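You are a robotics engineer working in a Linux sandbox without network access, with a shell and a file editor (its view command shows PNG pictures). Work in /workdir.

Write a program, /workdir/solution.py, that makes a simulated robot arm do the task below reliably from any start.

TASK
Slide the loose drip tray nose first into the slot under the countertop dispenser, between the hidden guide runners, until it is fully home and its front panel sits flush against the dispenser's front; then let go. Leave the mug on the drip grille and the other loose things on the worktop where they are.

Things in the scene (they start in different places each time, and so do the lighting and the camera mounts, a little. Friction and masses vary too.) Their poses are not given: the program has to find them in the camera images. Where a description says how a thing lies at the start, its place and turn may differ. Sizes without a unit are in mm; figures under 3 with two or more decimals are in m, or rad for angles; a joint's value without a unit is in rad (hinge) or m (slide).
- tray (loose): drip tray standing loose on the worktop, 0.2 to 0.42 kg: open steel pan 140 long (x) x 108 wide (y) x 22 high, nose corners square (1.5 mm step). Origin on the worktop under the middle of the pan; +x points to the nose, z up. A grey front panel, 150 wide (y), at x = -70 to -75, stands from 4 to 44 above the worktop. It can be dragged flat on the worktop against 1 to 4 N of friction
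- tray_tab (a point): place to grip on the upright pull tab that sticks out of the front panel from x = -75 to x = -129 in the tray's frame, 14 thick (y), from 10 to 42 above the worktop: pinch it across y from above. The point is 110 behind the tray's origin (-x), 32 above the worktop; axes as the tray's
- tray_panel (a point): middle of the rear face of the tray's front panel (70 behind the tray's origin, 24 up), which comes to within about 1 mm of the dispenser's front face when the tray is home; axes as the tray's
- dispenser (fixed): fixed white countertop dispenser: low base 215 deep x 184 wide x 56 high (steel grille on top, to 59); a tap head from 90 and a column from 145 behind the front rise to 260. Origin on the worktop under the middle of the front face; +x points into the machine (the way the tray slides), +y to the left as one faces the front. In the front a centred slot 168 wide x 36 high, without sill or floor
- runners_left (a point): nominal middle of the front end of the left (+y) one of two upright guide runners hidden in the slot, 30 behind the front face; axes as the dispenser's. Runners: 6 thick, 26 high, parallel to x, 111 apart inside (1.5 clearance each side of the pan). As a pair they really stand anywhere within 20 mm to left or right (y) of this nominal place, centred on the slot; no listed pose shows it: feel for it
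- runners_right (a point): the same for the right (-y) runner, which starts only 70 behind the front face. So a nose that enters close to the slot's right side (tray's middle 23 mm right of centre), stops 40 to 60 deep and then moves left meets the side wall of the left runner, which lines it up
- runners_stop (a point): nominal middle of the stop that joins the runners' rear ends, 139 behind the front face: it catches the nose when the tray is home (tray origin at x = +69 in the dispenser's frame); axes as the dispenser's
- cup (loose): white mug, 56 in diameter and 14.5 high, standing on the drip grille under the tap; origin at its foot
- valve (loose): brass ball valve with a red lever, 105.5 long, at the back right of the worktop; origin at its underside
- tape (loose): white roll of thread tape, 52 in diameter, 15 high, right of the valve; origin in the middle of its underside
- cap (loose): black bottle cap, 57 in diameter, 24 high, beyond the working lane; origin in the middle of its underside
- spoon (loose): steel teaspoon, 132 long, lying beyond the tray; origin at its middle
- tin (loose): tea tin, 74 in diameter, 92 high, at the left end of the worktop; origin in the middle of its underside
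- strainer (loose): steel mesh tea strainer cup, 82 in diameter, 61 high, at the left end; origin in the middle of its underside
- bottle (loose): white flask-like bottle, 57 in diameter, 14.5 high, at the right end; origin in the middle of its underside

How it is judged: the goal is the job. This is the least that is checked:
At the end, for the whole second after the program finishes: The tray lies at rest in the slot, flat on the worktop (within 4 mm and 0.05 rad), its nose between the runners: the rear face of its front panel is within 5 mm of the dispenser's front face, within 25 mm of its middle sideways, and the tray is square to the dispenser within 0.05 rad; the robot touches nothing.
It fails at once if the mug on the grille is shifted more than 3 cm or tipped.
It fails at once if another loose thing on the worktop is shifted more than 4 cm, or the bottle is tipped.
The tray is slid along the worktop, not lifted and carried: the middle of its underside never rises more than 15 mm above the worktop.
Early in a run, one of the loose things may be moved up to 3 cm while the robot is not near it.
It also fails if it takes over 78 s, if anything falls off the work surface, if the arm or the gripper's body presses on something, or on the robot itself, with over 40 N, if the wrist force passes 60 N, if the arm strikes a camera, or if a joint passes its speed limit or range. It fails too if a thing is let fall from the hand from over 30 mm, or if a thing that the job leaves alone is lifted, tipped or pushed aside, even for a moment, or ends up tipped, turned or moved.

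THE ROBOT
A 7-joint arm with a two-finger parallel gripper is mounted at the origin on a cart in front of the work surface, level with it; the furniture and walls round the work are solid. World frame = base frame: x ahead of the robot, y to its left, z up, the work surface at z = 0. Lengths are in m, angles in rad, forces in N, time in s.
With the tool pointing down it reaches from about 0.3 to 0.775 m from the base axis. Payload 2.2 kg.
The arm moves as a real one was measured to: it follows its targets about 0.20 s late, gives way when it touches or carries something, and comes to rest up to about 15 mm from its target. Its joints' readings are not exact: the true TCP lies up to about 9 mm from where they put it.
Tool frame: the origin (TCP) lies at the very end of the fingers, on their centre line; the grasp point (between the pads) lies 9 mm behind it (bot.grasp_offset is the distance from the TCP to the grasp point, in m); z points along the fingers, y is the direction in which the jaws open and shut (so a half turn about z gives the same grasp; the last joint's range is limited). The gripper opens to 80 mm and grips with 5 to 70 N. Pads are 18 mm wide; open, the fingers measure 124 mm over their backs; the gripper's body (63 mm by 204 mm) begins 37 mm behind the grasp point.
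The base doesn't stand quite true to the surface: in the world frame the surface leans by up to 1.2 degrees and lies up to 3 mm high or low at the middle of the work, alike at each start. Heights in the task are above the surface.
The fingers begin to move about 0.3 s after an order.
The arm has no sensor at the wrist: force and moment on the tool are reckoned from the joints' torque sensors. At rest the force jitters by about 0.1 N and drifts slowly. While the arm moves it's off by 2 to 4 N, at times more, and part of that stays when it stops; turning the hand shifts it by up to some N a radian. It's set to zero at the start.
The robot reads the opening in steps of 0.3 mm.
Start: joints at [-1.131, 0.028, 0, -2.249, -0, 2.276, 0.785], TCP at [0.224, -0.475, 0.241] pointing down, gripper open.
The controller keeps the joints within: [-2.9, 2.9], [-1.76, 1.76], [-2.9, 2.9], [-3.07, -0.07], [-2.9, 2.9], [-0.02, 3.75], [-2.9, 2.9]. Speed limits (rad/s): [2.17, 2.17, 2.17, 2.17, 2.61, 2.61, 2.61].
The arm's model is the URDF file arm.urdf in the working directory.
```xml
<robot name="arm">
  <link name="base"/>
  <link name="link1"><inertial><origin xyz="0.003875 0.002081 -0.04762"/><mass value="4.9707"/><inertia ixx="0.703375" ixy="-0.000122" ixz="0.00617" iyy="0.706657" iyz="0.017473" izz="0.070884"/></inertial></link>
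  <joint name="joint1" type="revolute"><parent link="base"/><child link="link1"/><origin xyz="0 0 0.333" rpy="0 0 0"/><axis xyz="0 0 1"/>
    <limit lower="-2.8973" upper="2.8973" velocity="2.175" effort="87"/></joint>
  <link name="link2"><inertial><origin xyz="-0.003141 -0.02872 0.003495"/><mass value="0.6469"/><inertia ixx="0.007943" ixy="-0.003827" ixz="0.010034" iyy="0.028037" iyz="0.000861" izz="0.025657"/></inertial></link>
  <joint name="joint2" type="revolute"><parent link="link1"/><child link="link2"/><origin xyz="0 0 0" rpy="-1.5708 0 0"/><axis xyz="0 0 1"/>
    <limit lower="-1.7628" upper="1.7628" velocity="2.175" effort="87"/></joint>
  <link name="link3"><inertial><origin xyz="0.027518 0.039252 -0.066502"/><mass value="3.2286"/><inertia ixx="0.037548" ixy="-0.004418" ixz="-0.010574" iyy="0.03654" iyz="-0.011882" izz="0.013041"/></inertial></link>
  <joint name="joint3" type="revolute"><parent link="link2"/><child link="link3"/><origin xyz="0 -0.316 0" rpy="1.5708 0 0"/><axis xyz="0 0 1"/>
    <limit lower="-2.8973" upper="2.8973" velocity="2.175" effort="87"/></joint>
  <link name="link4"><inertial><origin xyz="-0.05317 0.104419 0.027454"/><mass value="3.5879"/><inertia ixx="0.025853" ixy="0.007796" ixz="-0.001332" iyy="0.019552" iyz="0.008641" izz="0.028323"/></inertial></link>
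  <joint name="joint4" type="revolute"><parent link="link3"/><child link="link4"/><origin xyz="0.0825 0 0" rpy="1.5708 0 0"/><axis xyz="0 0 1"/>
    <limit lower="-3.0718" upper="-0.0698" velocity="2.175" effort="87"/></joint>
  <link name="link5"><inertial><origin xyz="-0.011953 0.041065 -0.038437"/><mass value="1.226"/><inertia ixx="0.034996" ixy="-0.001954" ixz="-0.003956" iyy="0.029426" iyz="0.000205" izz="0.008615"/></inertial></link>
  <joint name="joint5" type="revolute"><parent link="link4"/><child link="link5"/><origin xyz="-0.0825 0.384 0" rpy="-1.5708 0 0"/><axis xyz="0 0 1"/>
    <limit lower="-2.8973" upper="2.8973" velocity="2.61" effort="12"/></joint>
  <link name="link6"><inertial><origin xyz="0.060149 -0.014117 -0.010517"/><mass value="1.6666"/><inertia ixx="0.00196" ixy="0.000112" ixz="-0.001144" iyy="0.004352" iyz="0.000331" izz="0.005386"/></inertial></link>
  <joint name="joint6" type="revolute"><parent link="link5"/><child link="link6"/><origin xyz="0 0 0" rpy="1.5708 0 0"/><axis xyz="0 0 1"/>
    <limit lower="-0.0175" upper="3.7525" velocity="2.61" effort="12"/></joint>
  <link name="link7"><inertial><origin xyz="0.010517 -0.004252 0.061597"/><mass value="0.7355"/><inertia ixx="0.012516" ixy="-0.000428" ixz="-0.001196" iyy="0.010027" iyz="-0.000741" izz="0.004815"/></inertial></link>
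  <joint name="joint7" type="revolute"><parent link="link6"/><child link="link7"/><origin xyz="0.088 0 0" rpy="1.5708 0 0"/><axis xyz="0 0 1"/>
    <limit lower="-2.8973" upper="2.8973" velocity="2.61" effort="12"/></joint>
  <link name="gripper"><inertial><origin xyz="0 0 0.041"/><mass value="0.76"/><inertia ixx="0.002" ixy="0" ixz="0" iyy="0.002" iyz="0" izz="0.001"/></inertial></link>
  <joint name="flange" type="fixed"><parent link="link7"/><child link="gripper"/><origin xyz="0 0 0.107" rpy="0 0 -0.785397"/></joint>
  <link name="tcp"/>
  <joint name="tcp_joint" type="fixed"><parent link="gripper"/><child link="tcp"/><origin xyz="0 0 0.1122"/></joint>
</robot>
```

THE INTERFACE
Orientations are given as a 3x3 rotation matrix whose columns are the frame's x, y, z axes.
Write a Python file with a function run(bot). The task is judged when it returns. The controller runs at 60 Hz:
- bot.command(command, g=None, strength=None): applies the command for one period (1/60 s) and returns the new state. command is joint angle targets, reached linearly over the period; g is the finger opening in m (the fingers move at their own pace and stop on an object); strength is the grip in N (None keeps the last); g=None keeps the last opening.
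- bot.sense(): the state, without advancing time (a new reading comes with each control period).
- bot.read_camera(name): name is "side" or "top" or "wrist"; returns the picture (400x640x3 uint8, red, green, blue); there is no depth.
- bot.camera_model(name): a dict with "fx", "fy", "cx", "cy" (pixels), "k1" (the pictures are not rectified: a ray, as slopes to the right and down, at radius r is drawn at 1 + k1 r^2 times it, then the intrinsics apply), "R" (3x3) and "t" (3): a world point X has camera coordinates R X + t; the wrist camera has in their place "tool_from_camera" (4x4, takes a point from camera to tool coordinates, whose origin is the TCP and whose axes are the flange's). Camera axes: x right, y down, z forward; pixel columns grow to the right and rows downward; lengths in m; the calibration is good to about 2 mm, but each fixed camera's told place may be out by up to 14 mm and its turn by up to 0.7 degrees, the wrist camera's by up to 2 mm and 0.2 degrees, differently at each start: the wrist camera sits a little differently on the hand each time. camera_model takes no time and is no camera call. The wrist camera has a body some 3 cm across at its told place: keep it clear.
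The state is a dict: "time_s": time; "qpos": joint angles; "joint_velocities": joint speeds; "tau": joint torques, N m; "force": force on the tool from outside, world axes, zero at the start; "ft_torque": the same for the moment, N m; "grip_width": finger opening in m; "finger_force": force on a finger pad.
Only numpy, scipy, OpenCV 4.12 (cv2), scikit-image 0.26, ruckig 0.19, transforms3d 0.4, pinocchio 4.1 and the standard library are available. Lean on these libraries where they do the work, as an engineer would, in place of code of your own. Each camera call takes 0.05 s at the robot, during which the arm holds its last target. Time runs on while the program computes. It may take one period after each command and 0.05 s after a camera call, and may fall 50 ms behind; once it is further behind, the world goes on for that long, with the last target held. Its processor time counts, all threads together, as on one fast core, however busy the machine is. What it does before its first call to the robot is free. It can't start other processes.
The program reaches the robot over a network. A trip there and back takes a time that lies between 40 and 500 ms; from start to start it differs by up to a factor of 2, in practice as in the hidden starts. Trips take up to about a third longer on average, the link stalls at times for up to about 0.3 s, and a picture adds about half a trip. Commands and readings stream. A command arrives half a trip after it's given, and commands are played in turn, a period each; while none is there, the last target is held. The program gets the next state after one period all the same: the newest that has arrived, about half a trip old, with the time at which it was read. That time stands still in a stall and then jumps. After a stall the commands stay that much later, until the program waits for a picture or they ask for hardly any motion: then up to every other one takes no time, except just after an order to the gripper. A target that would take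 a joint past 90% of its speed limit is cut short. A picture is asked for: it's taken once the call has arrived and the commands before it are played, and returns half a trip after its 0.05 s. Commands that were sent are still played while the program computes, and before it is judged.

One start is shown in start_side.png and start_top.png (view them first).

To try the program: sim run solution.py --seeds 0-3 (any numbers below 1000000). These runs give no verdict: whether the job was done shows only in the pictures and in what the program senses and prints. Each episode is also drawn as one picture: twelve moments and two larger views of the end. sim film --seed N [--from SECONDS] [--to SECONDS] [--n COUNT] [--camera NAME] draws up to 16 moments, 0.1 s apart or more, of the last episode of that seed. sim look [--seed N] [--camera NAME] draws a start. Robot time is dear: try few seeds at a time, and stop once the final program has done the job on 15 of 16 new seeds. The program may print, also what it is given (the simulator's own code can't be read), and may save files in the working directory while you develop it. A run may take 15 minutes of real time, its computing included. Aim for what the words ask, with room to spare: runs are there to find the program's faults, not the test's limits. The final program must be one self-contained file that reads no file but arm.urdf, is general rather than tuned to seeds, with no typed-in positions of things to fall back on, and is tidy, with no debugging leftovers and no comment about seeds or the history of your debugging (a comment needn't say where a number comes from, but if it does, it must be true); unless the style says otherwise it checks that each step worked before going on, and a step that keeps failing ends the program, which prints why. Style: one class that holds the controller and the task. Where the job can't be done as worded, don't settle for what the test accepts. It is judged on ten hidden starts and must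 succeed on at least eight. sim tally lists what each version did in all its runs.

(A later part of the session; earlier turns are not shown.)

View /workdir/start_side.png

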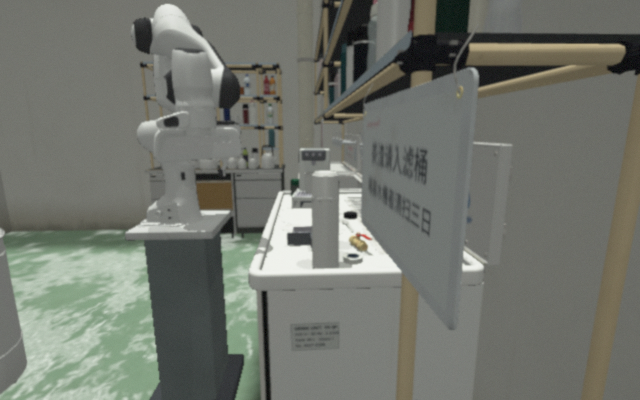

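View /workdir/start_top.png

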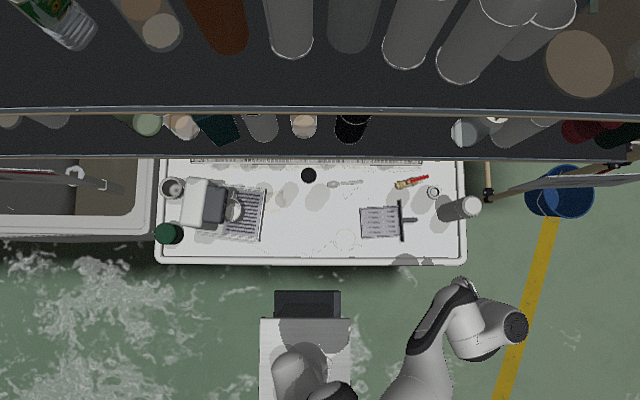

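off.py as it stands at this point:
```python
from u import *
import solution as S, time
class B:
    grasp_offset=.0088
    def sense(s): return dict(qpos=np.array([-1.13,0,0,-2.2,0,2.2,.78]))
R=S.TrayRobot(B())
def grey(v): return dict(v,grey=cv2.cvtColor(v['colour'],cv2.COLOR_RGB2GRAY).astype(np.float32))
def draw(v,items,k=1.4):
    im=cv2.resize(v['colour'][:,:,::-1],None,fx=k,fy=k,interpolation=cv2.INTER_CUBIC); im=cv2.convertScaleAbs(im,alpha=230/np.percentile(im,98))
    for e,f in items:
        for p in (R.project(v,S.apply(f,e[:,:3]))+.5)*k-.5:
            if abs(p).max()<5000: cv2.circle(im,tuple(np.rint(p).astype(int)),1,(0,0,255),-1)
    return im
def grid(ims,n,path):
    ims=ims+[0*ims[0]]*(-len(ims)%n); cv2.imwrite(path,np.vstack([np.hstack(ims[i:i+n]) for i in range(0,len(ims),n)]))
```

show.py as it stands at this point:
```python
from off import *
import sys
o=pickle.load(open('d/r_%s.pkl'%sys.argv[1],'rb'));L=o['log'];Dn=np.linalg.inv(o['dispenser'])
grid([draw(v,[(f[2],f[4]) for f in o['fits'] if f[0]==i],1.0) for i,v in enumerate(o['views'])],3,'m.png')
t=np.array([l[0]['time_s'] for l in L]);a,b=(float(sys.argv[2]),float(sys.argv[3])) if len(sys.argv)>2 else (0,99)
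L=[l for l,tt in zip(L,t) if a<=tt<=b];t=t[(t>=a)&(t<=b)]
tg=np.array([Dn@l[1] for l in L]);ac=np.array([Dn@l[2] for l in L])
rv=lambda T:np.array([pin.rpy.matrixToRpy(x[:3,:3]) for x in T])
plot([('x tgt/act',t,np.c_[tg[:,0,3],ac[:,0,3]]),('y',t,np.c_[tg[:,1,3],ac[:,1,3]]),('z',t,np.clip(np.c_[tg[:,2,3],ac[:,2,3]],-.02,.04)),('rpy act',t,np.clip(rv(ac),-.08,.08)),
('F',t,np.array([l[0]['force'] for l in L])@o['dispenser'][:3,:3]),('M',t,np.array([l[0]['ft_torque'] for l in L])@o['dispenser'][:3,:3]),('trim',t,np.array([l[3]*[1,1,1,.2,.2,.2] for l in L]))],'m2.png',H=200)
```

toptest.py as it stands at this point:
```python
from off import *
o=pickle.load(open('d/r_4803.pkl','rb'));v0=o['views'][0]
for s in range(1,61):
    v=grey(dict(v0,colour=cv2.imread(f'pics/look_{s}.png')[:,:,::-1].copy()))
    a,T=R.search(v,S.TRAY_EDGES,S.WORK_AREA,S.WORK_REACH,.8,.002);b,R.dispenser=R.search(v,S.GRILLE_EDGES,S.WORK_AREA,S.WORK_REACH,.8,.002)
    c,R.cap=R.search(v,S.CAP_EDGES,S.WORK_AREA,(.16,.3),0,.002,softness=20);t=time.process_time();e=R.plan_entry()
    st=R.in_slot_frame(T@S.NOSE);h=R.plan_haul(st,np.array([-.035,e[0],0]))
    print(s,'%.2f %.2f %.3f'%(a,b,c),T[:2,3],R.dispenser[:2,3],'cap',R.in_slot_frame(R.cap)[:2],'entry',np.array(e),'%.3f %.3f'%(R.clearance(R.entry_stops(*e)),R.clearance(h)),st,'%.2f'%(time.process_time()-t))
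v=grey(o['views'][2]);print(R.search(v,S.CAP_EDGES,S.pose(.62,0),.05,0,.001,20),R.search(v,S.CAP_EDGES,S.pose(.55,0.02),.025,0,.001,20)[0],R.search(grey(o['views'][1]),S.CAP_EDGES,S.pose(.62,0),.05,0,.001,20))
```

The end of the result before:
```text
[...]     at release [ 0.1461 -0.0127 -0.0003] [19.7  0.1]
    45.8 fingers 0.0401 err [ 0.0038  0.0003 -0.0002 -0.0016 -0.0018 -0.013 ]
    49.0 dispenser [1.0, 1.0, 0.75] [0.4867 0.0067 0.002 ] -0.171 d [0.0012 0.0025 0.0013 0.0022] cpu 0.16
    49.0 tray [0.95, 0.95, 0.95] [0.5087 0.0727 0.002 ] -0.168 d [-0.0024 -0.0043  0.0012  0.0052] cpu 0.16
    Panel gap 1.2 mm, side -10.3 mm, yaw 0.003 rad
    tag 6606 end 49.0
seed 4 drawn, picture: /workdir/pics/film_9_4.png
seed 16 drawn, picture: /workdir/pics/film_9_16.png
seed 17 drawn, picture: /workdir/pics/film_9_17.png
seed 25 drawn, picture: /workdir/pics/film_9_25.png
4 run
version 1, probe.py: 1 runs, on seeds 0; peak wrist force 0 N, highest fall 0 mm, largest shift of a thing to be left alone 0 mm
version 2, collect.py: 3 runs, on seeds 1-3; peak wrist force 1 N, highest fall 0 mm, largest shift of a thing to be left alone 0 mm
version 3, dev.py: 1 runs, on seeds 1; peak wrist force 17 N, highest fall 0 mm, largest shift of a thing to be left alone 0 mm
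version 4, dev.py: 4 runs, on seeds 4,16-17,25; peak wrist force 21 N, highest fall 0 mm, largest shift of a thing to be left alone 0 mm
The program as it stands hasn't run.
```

```bash
cd /workdir && python3 - <<'E'
from off import *
ims=[]
for t in ['ae7e','63b9','9914','6606']:
    o=pickle.load(open('d/r_%s.pkl'%t,'rb'))
    ims+=[draw(v,[(f[2],f[4]) for f in o['fits'] if f[0]==i],.78) for i,v in enumerate(o['views']) if i]
grid(ims,4,'m0.png')
E
python3 show.py 63b9 10 55; sim film --seed 16 --from 9 --to 20 --n 12 --camera side
```

View /workdir/m0.png

View /workdir/m2.png

View /workdir/pics/film_9_16.png

```text
picture: /workdir/pics/part_0_16.png
```

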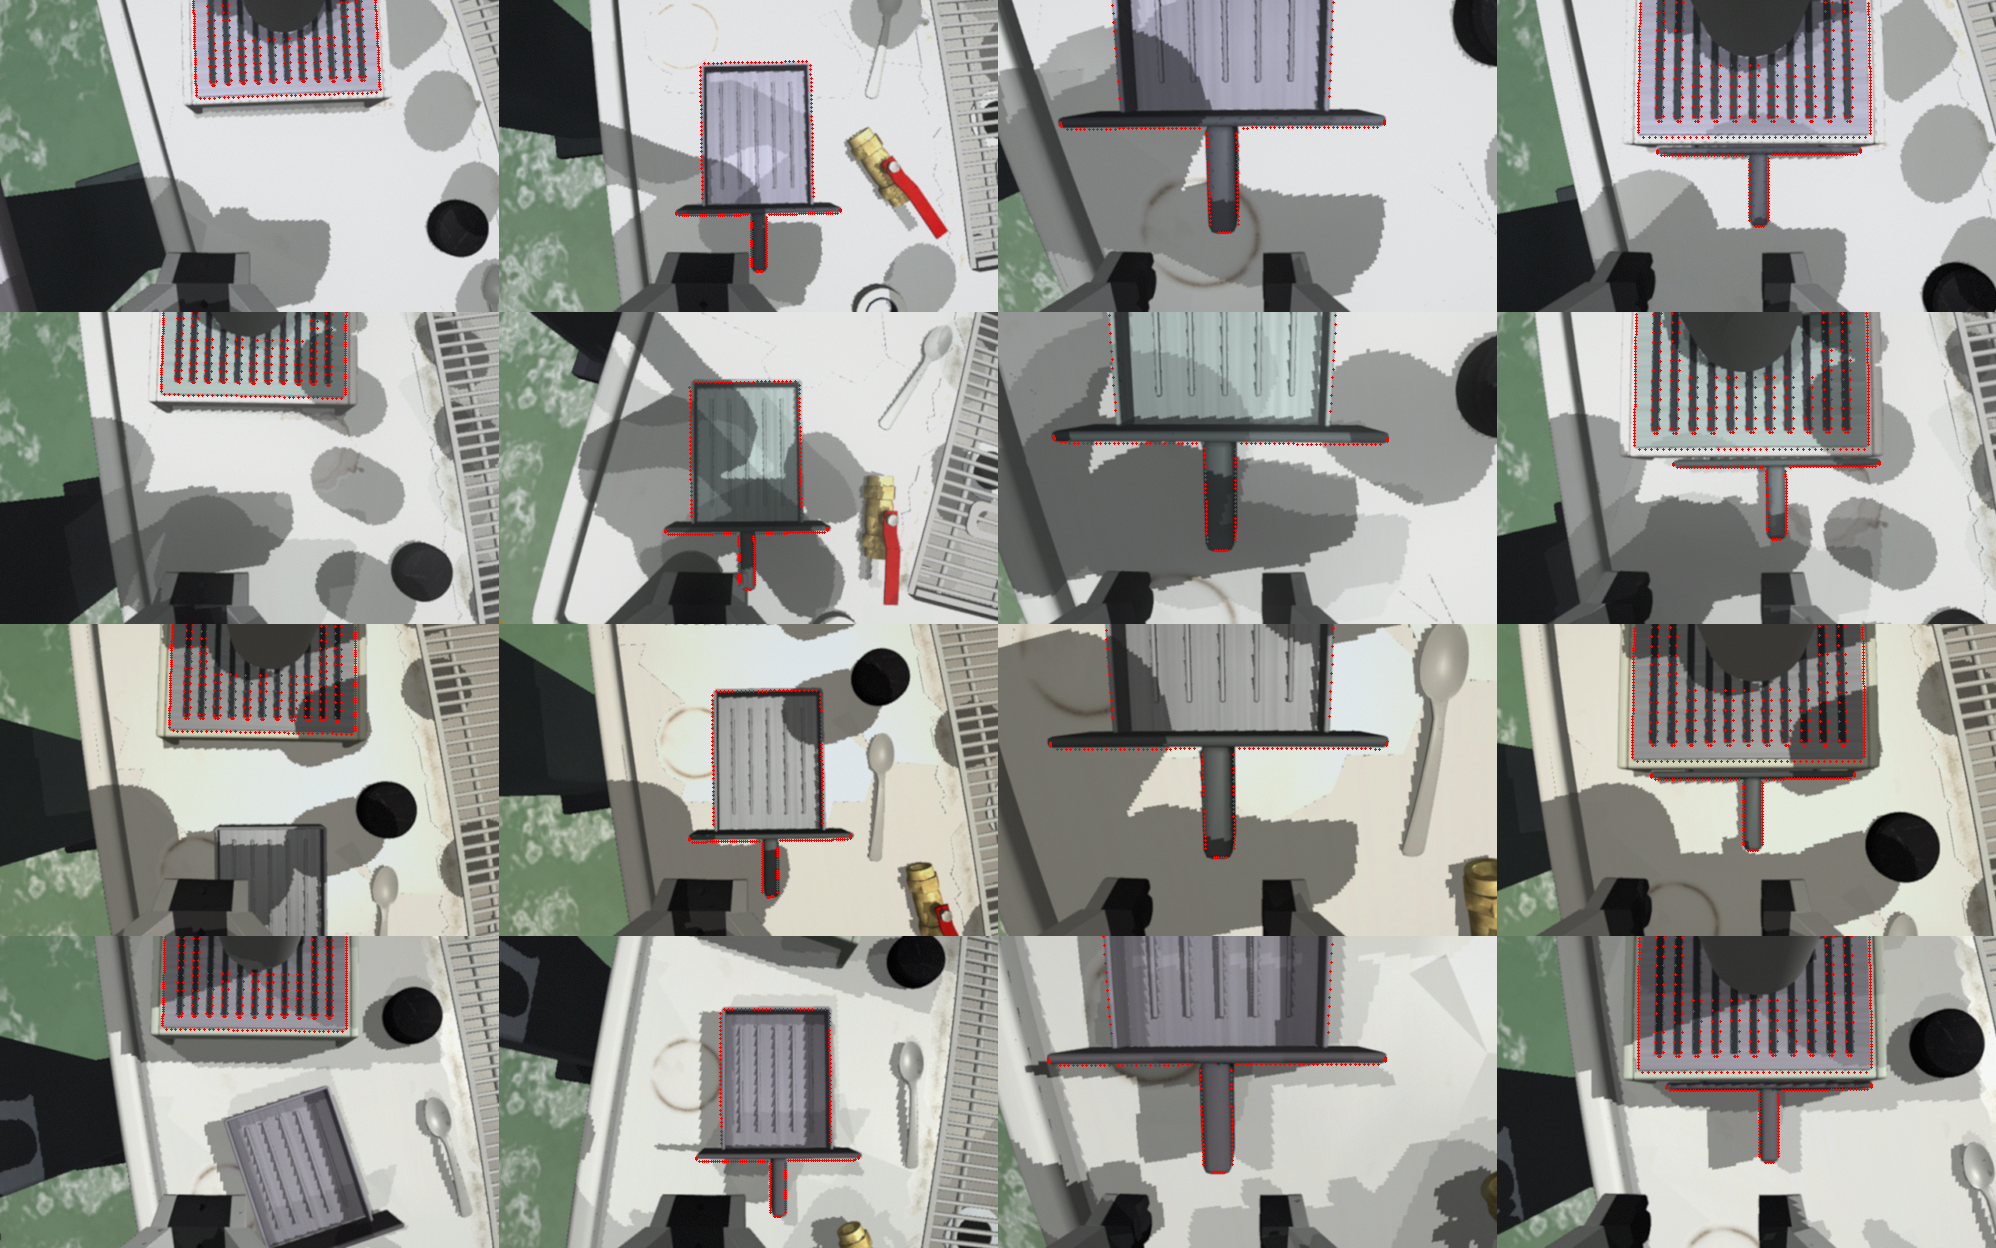

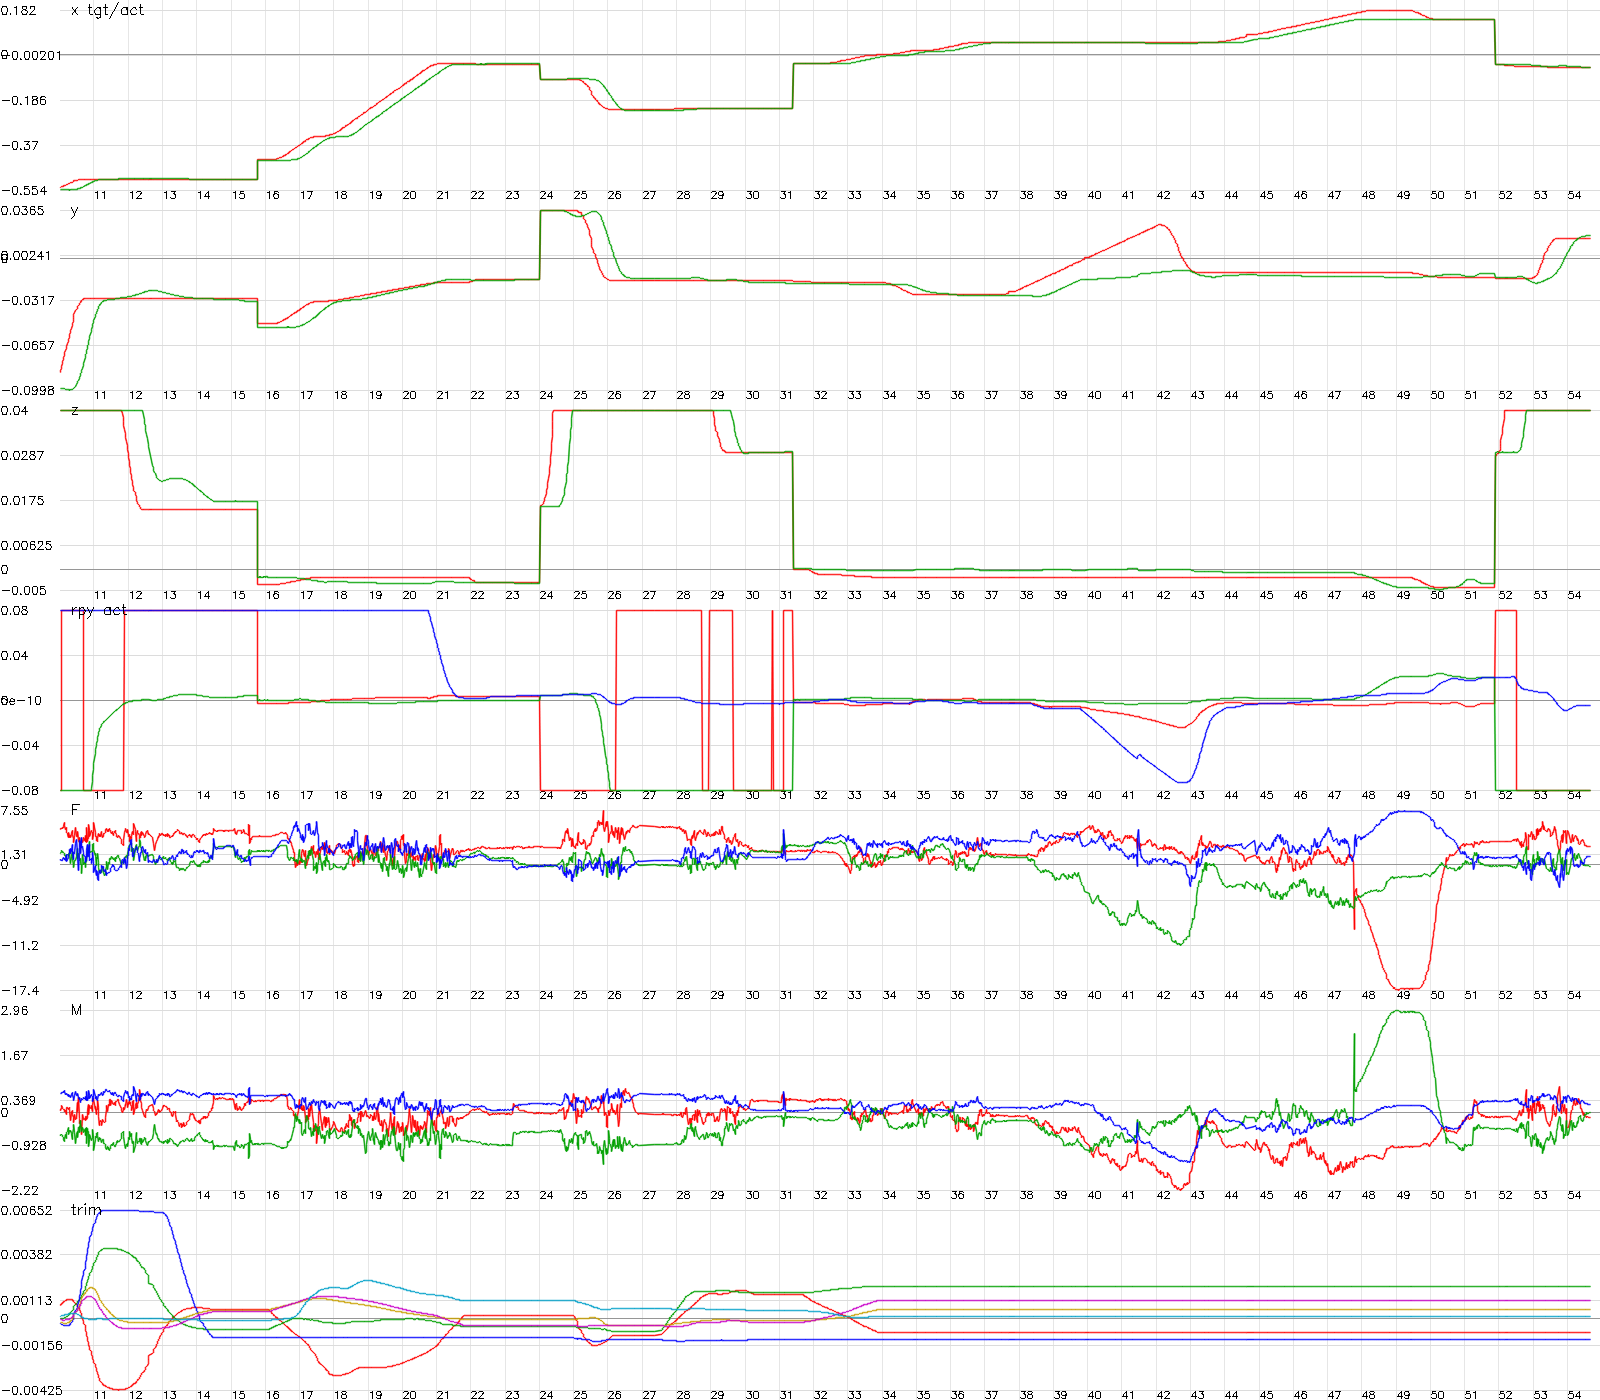

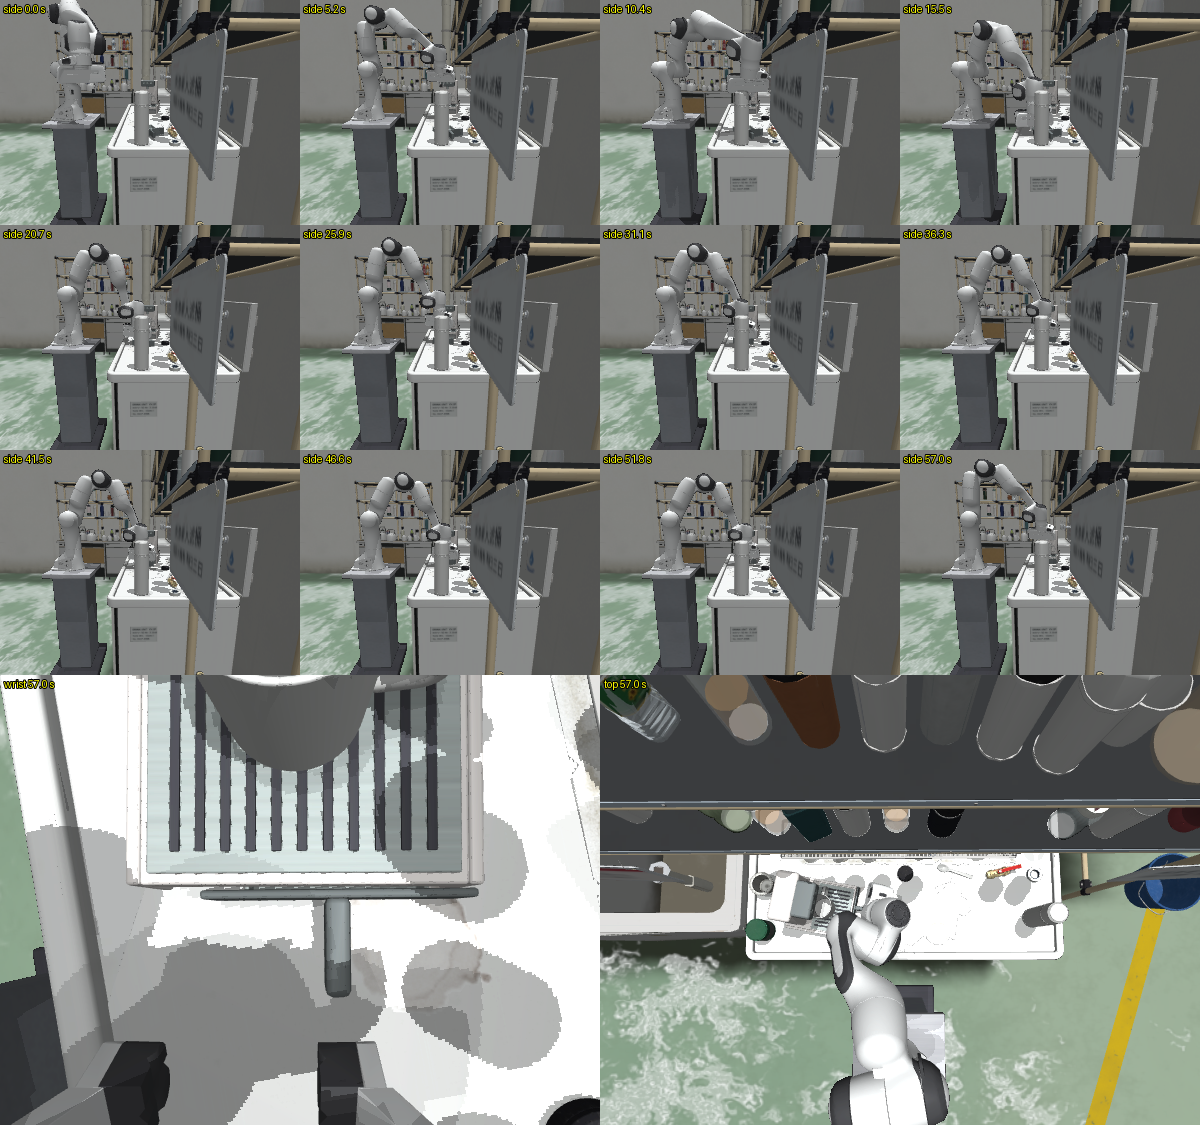

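```bash
cd /workdir && python3 - <<'E'
from off import *
ims=[]
for t,i in [('9914',3),('9914',2),('6606',2),('4803',2),('63b9',2),('ae7e',2)]:
    o=pickle.load(open('d/r_%s.pkl'%t,'rb'));v=o['views'][i];z=o['dispenser'][2,3]
    im=R.plan_view(v,v['colour'][:,:,::-1].copy(),(.56,-.32,z+.005),(600,1200),.00025)
    for k in range(0,1200,40):cv2.line(im,(0,k),(8,k),(0,0,255))
    ims.append(im[:, :600])
grid([cv2.resize(i,None,fx=.55,fy=.55,interpolation=cv2.INTER_AREA) for i in ims],6,'m.png');cv2.imwrite('m2.png',np.hstack(ims[:3]))
E
```

View /workdir/m2.png

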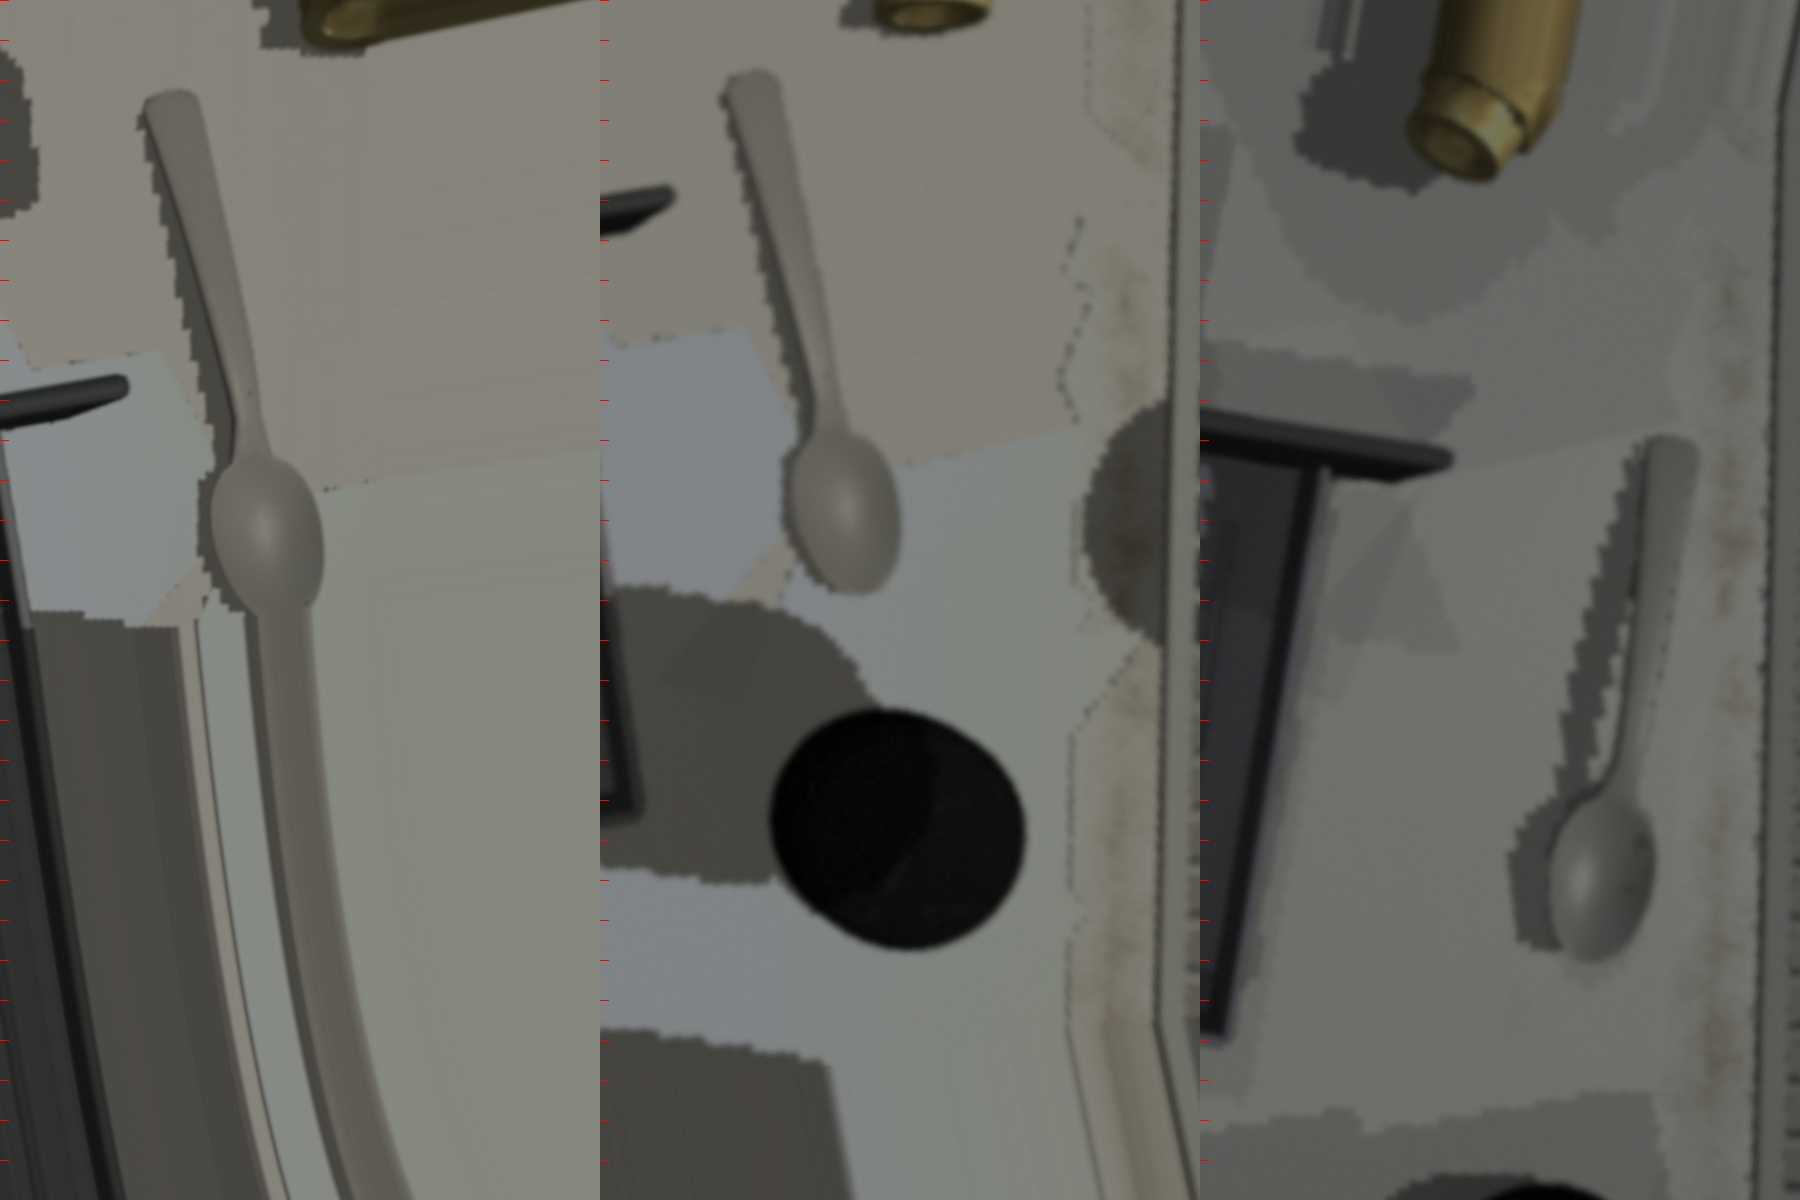

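```bash
cd /workdir && cat > sp.py <<'E'
from off import *
X,Y,Z=np.eye(3)
def oval(x,a,b,z):
    t=np.linspace(0,2*np.pi,48,endpoint=False);o=np.c_[np.cos(t),np.sin(t),0*t]
    return np.c_[(o*[a,b,0]+[x,0,z])/1000,o]
b=oval(45,21,14,7)
SP=np.vstack([b[b[:,0]>.026]]+[S.edge((-63,7*s,4),(18,3.5*s,7),s*Y,3) for s in(1,-1)]+[S.edge((-66,-4,4),(-66,4,4),-X,2)])
if __name__=='__main__':
  ims=[]
  for t in ['4803','ae7e','63b9','9914','6606']:
    o=pickle.load(open('d/r_%s.pkl'%t,'rb'))
    for i in(0,1,2):
        v=grey(o['views'][i]);c=np.linalg.inv(v['extrinsic'])[:3,3];t0=time.process_time()
        g=S.pose(.53,c[1],0,np.pi/2);r=[R.search(v,SP,g,(.12,.35 if i==0 else .13),np.pi,.002,sf) for sf in(.5,.15)]
        print(t,i,[(round(a,2),f[:2,3],round(S.yaw_of(f),2)) for a,f in r],time.process_time()-t0);ims.append(draw(v,[(SP,r[1][1])],.9))
  grid(ims,3,'m.png')
  ims=[]
  for s in range(1,61):
    im=cv2.imread(f'pics/look_{s}.png');h=cv2.cvtColor(im,cv2.COLOR_BGR2HSV)
    m=(h[...,1]>95)&(h[...,2]>50)&((h[...,0]<35)|(h[...,0]>170));im[m]=(255,0,255);ims.append(im[150:275,150:480])
  grid(ims,6,'m2.png')
E
python3 sp.py
```

View /workdir/m.png

View /workdir/m2.png

```text
4803 0 [(0.56, array([0.524 , 0.3211]), np.float64(-0.1)), (0.73, array([ 0.624 , -0.1789]), np.float64(1.73))] 1.9852179189999999
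4803 1 [(0.43, array([0.468 , 0.2759]), np.float64(1.61)), (0.56, array([0.596 , 0.2439]), np.float64(-1.49))] 0.8325226369999998
4803 2 [(0.65, array([ 0.484, -0.184]), np.float64(0.06)), (0.75, array([ 0.484, -0.184]), np.float64(0.06))] 0.8389395409999998
ae7e 0 [(0.67, array([0.52  , 0.2441]), np.float64(2.92)), (0.77, array([0.52  , 0.2441]), np.float64(2.92))] 1.9955103639999994
ae7e 1 [(0.53, array([0.47  , 0.1192]), np.float64(2.88)), (0.67, array([0.47  , 0.1192]), np.float64(2.88))] 0.8402690540000002
ae7e 2 [(0.51, array([ 0.496 , -0.3404]), np.float64(2.96)), (0.59, array([ 0.496 , -0.3404]), np.float64(2.96))] 0.8315920669999999
63b9 0 [(0.59, array([0.53  , 0.2902]), np.float64(3.0)), (0.73, array([0.532 , 0.2902]), np.float64(3.0))] 2.0423134810000008
63b9 1 [(0.54, array([0.538 , 0.1558]), np.float64(-0.18)), (0.65, array([0.536 , 0.1558]), np.float64(-0.14))] 0.839529465
63b9 2 [(0.51, array([ 0.522 , -0.4143]), np.float64(-2.92)), (0.66, array([ 0.522 , -0.4143]), np.float64(-2.92))] 0.8971054130000002
9914 0 [(0.59, array([ 0.468, -0.216]), np.float64(-0.1)), (0.71, array([ 0.592, -0.216]), np.float64(1.37))] 2.0101046059999987
9914 1 [(0.53, array([ 0.486 , -0.0175]), np.float64(2.88)), (0.63, array([ 0.486 , -0.0175]), np.float64(2.88))] 0.8648329199999996
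9914 2 [(0.54, array([ 0.504, -0.255]), np.float64(2.92)), (0.69, array([ 0.608, -0.235]), np.float64(1.29))] 0.8602128390000008
6606 0 [(0.54, array([ 0.498 , -0.1926]), np.float64(-3.04)), (0.69, array([ 0.496 , -0.1926]), np.float64(-3.04))] 2.0309258009999986
6606 1 [(0.52, array([ 0.56  , -0.1117]), np.float64(1.85)), (0.68, array([ 0.56  , -0.1117]), np.float64(1.85))] 0.8658558890000023
6606 2 [(0.58, array([ 0.522 , -0.2142]), np.float64(-3.04)), (0.7, array([ 0.522 , -0.2142]), np.float64(-3.04))] 0.8546414750000011
```

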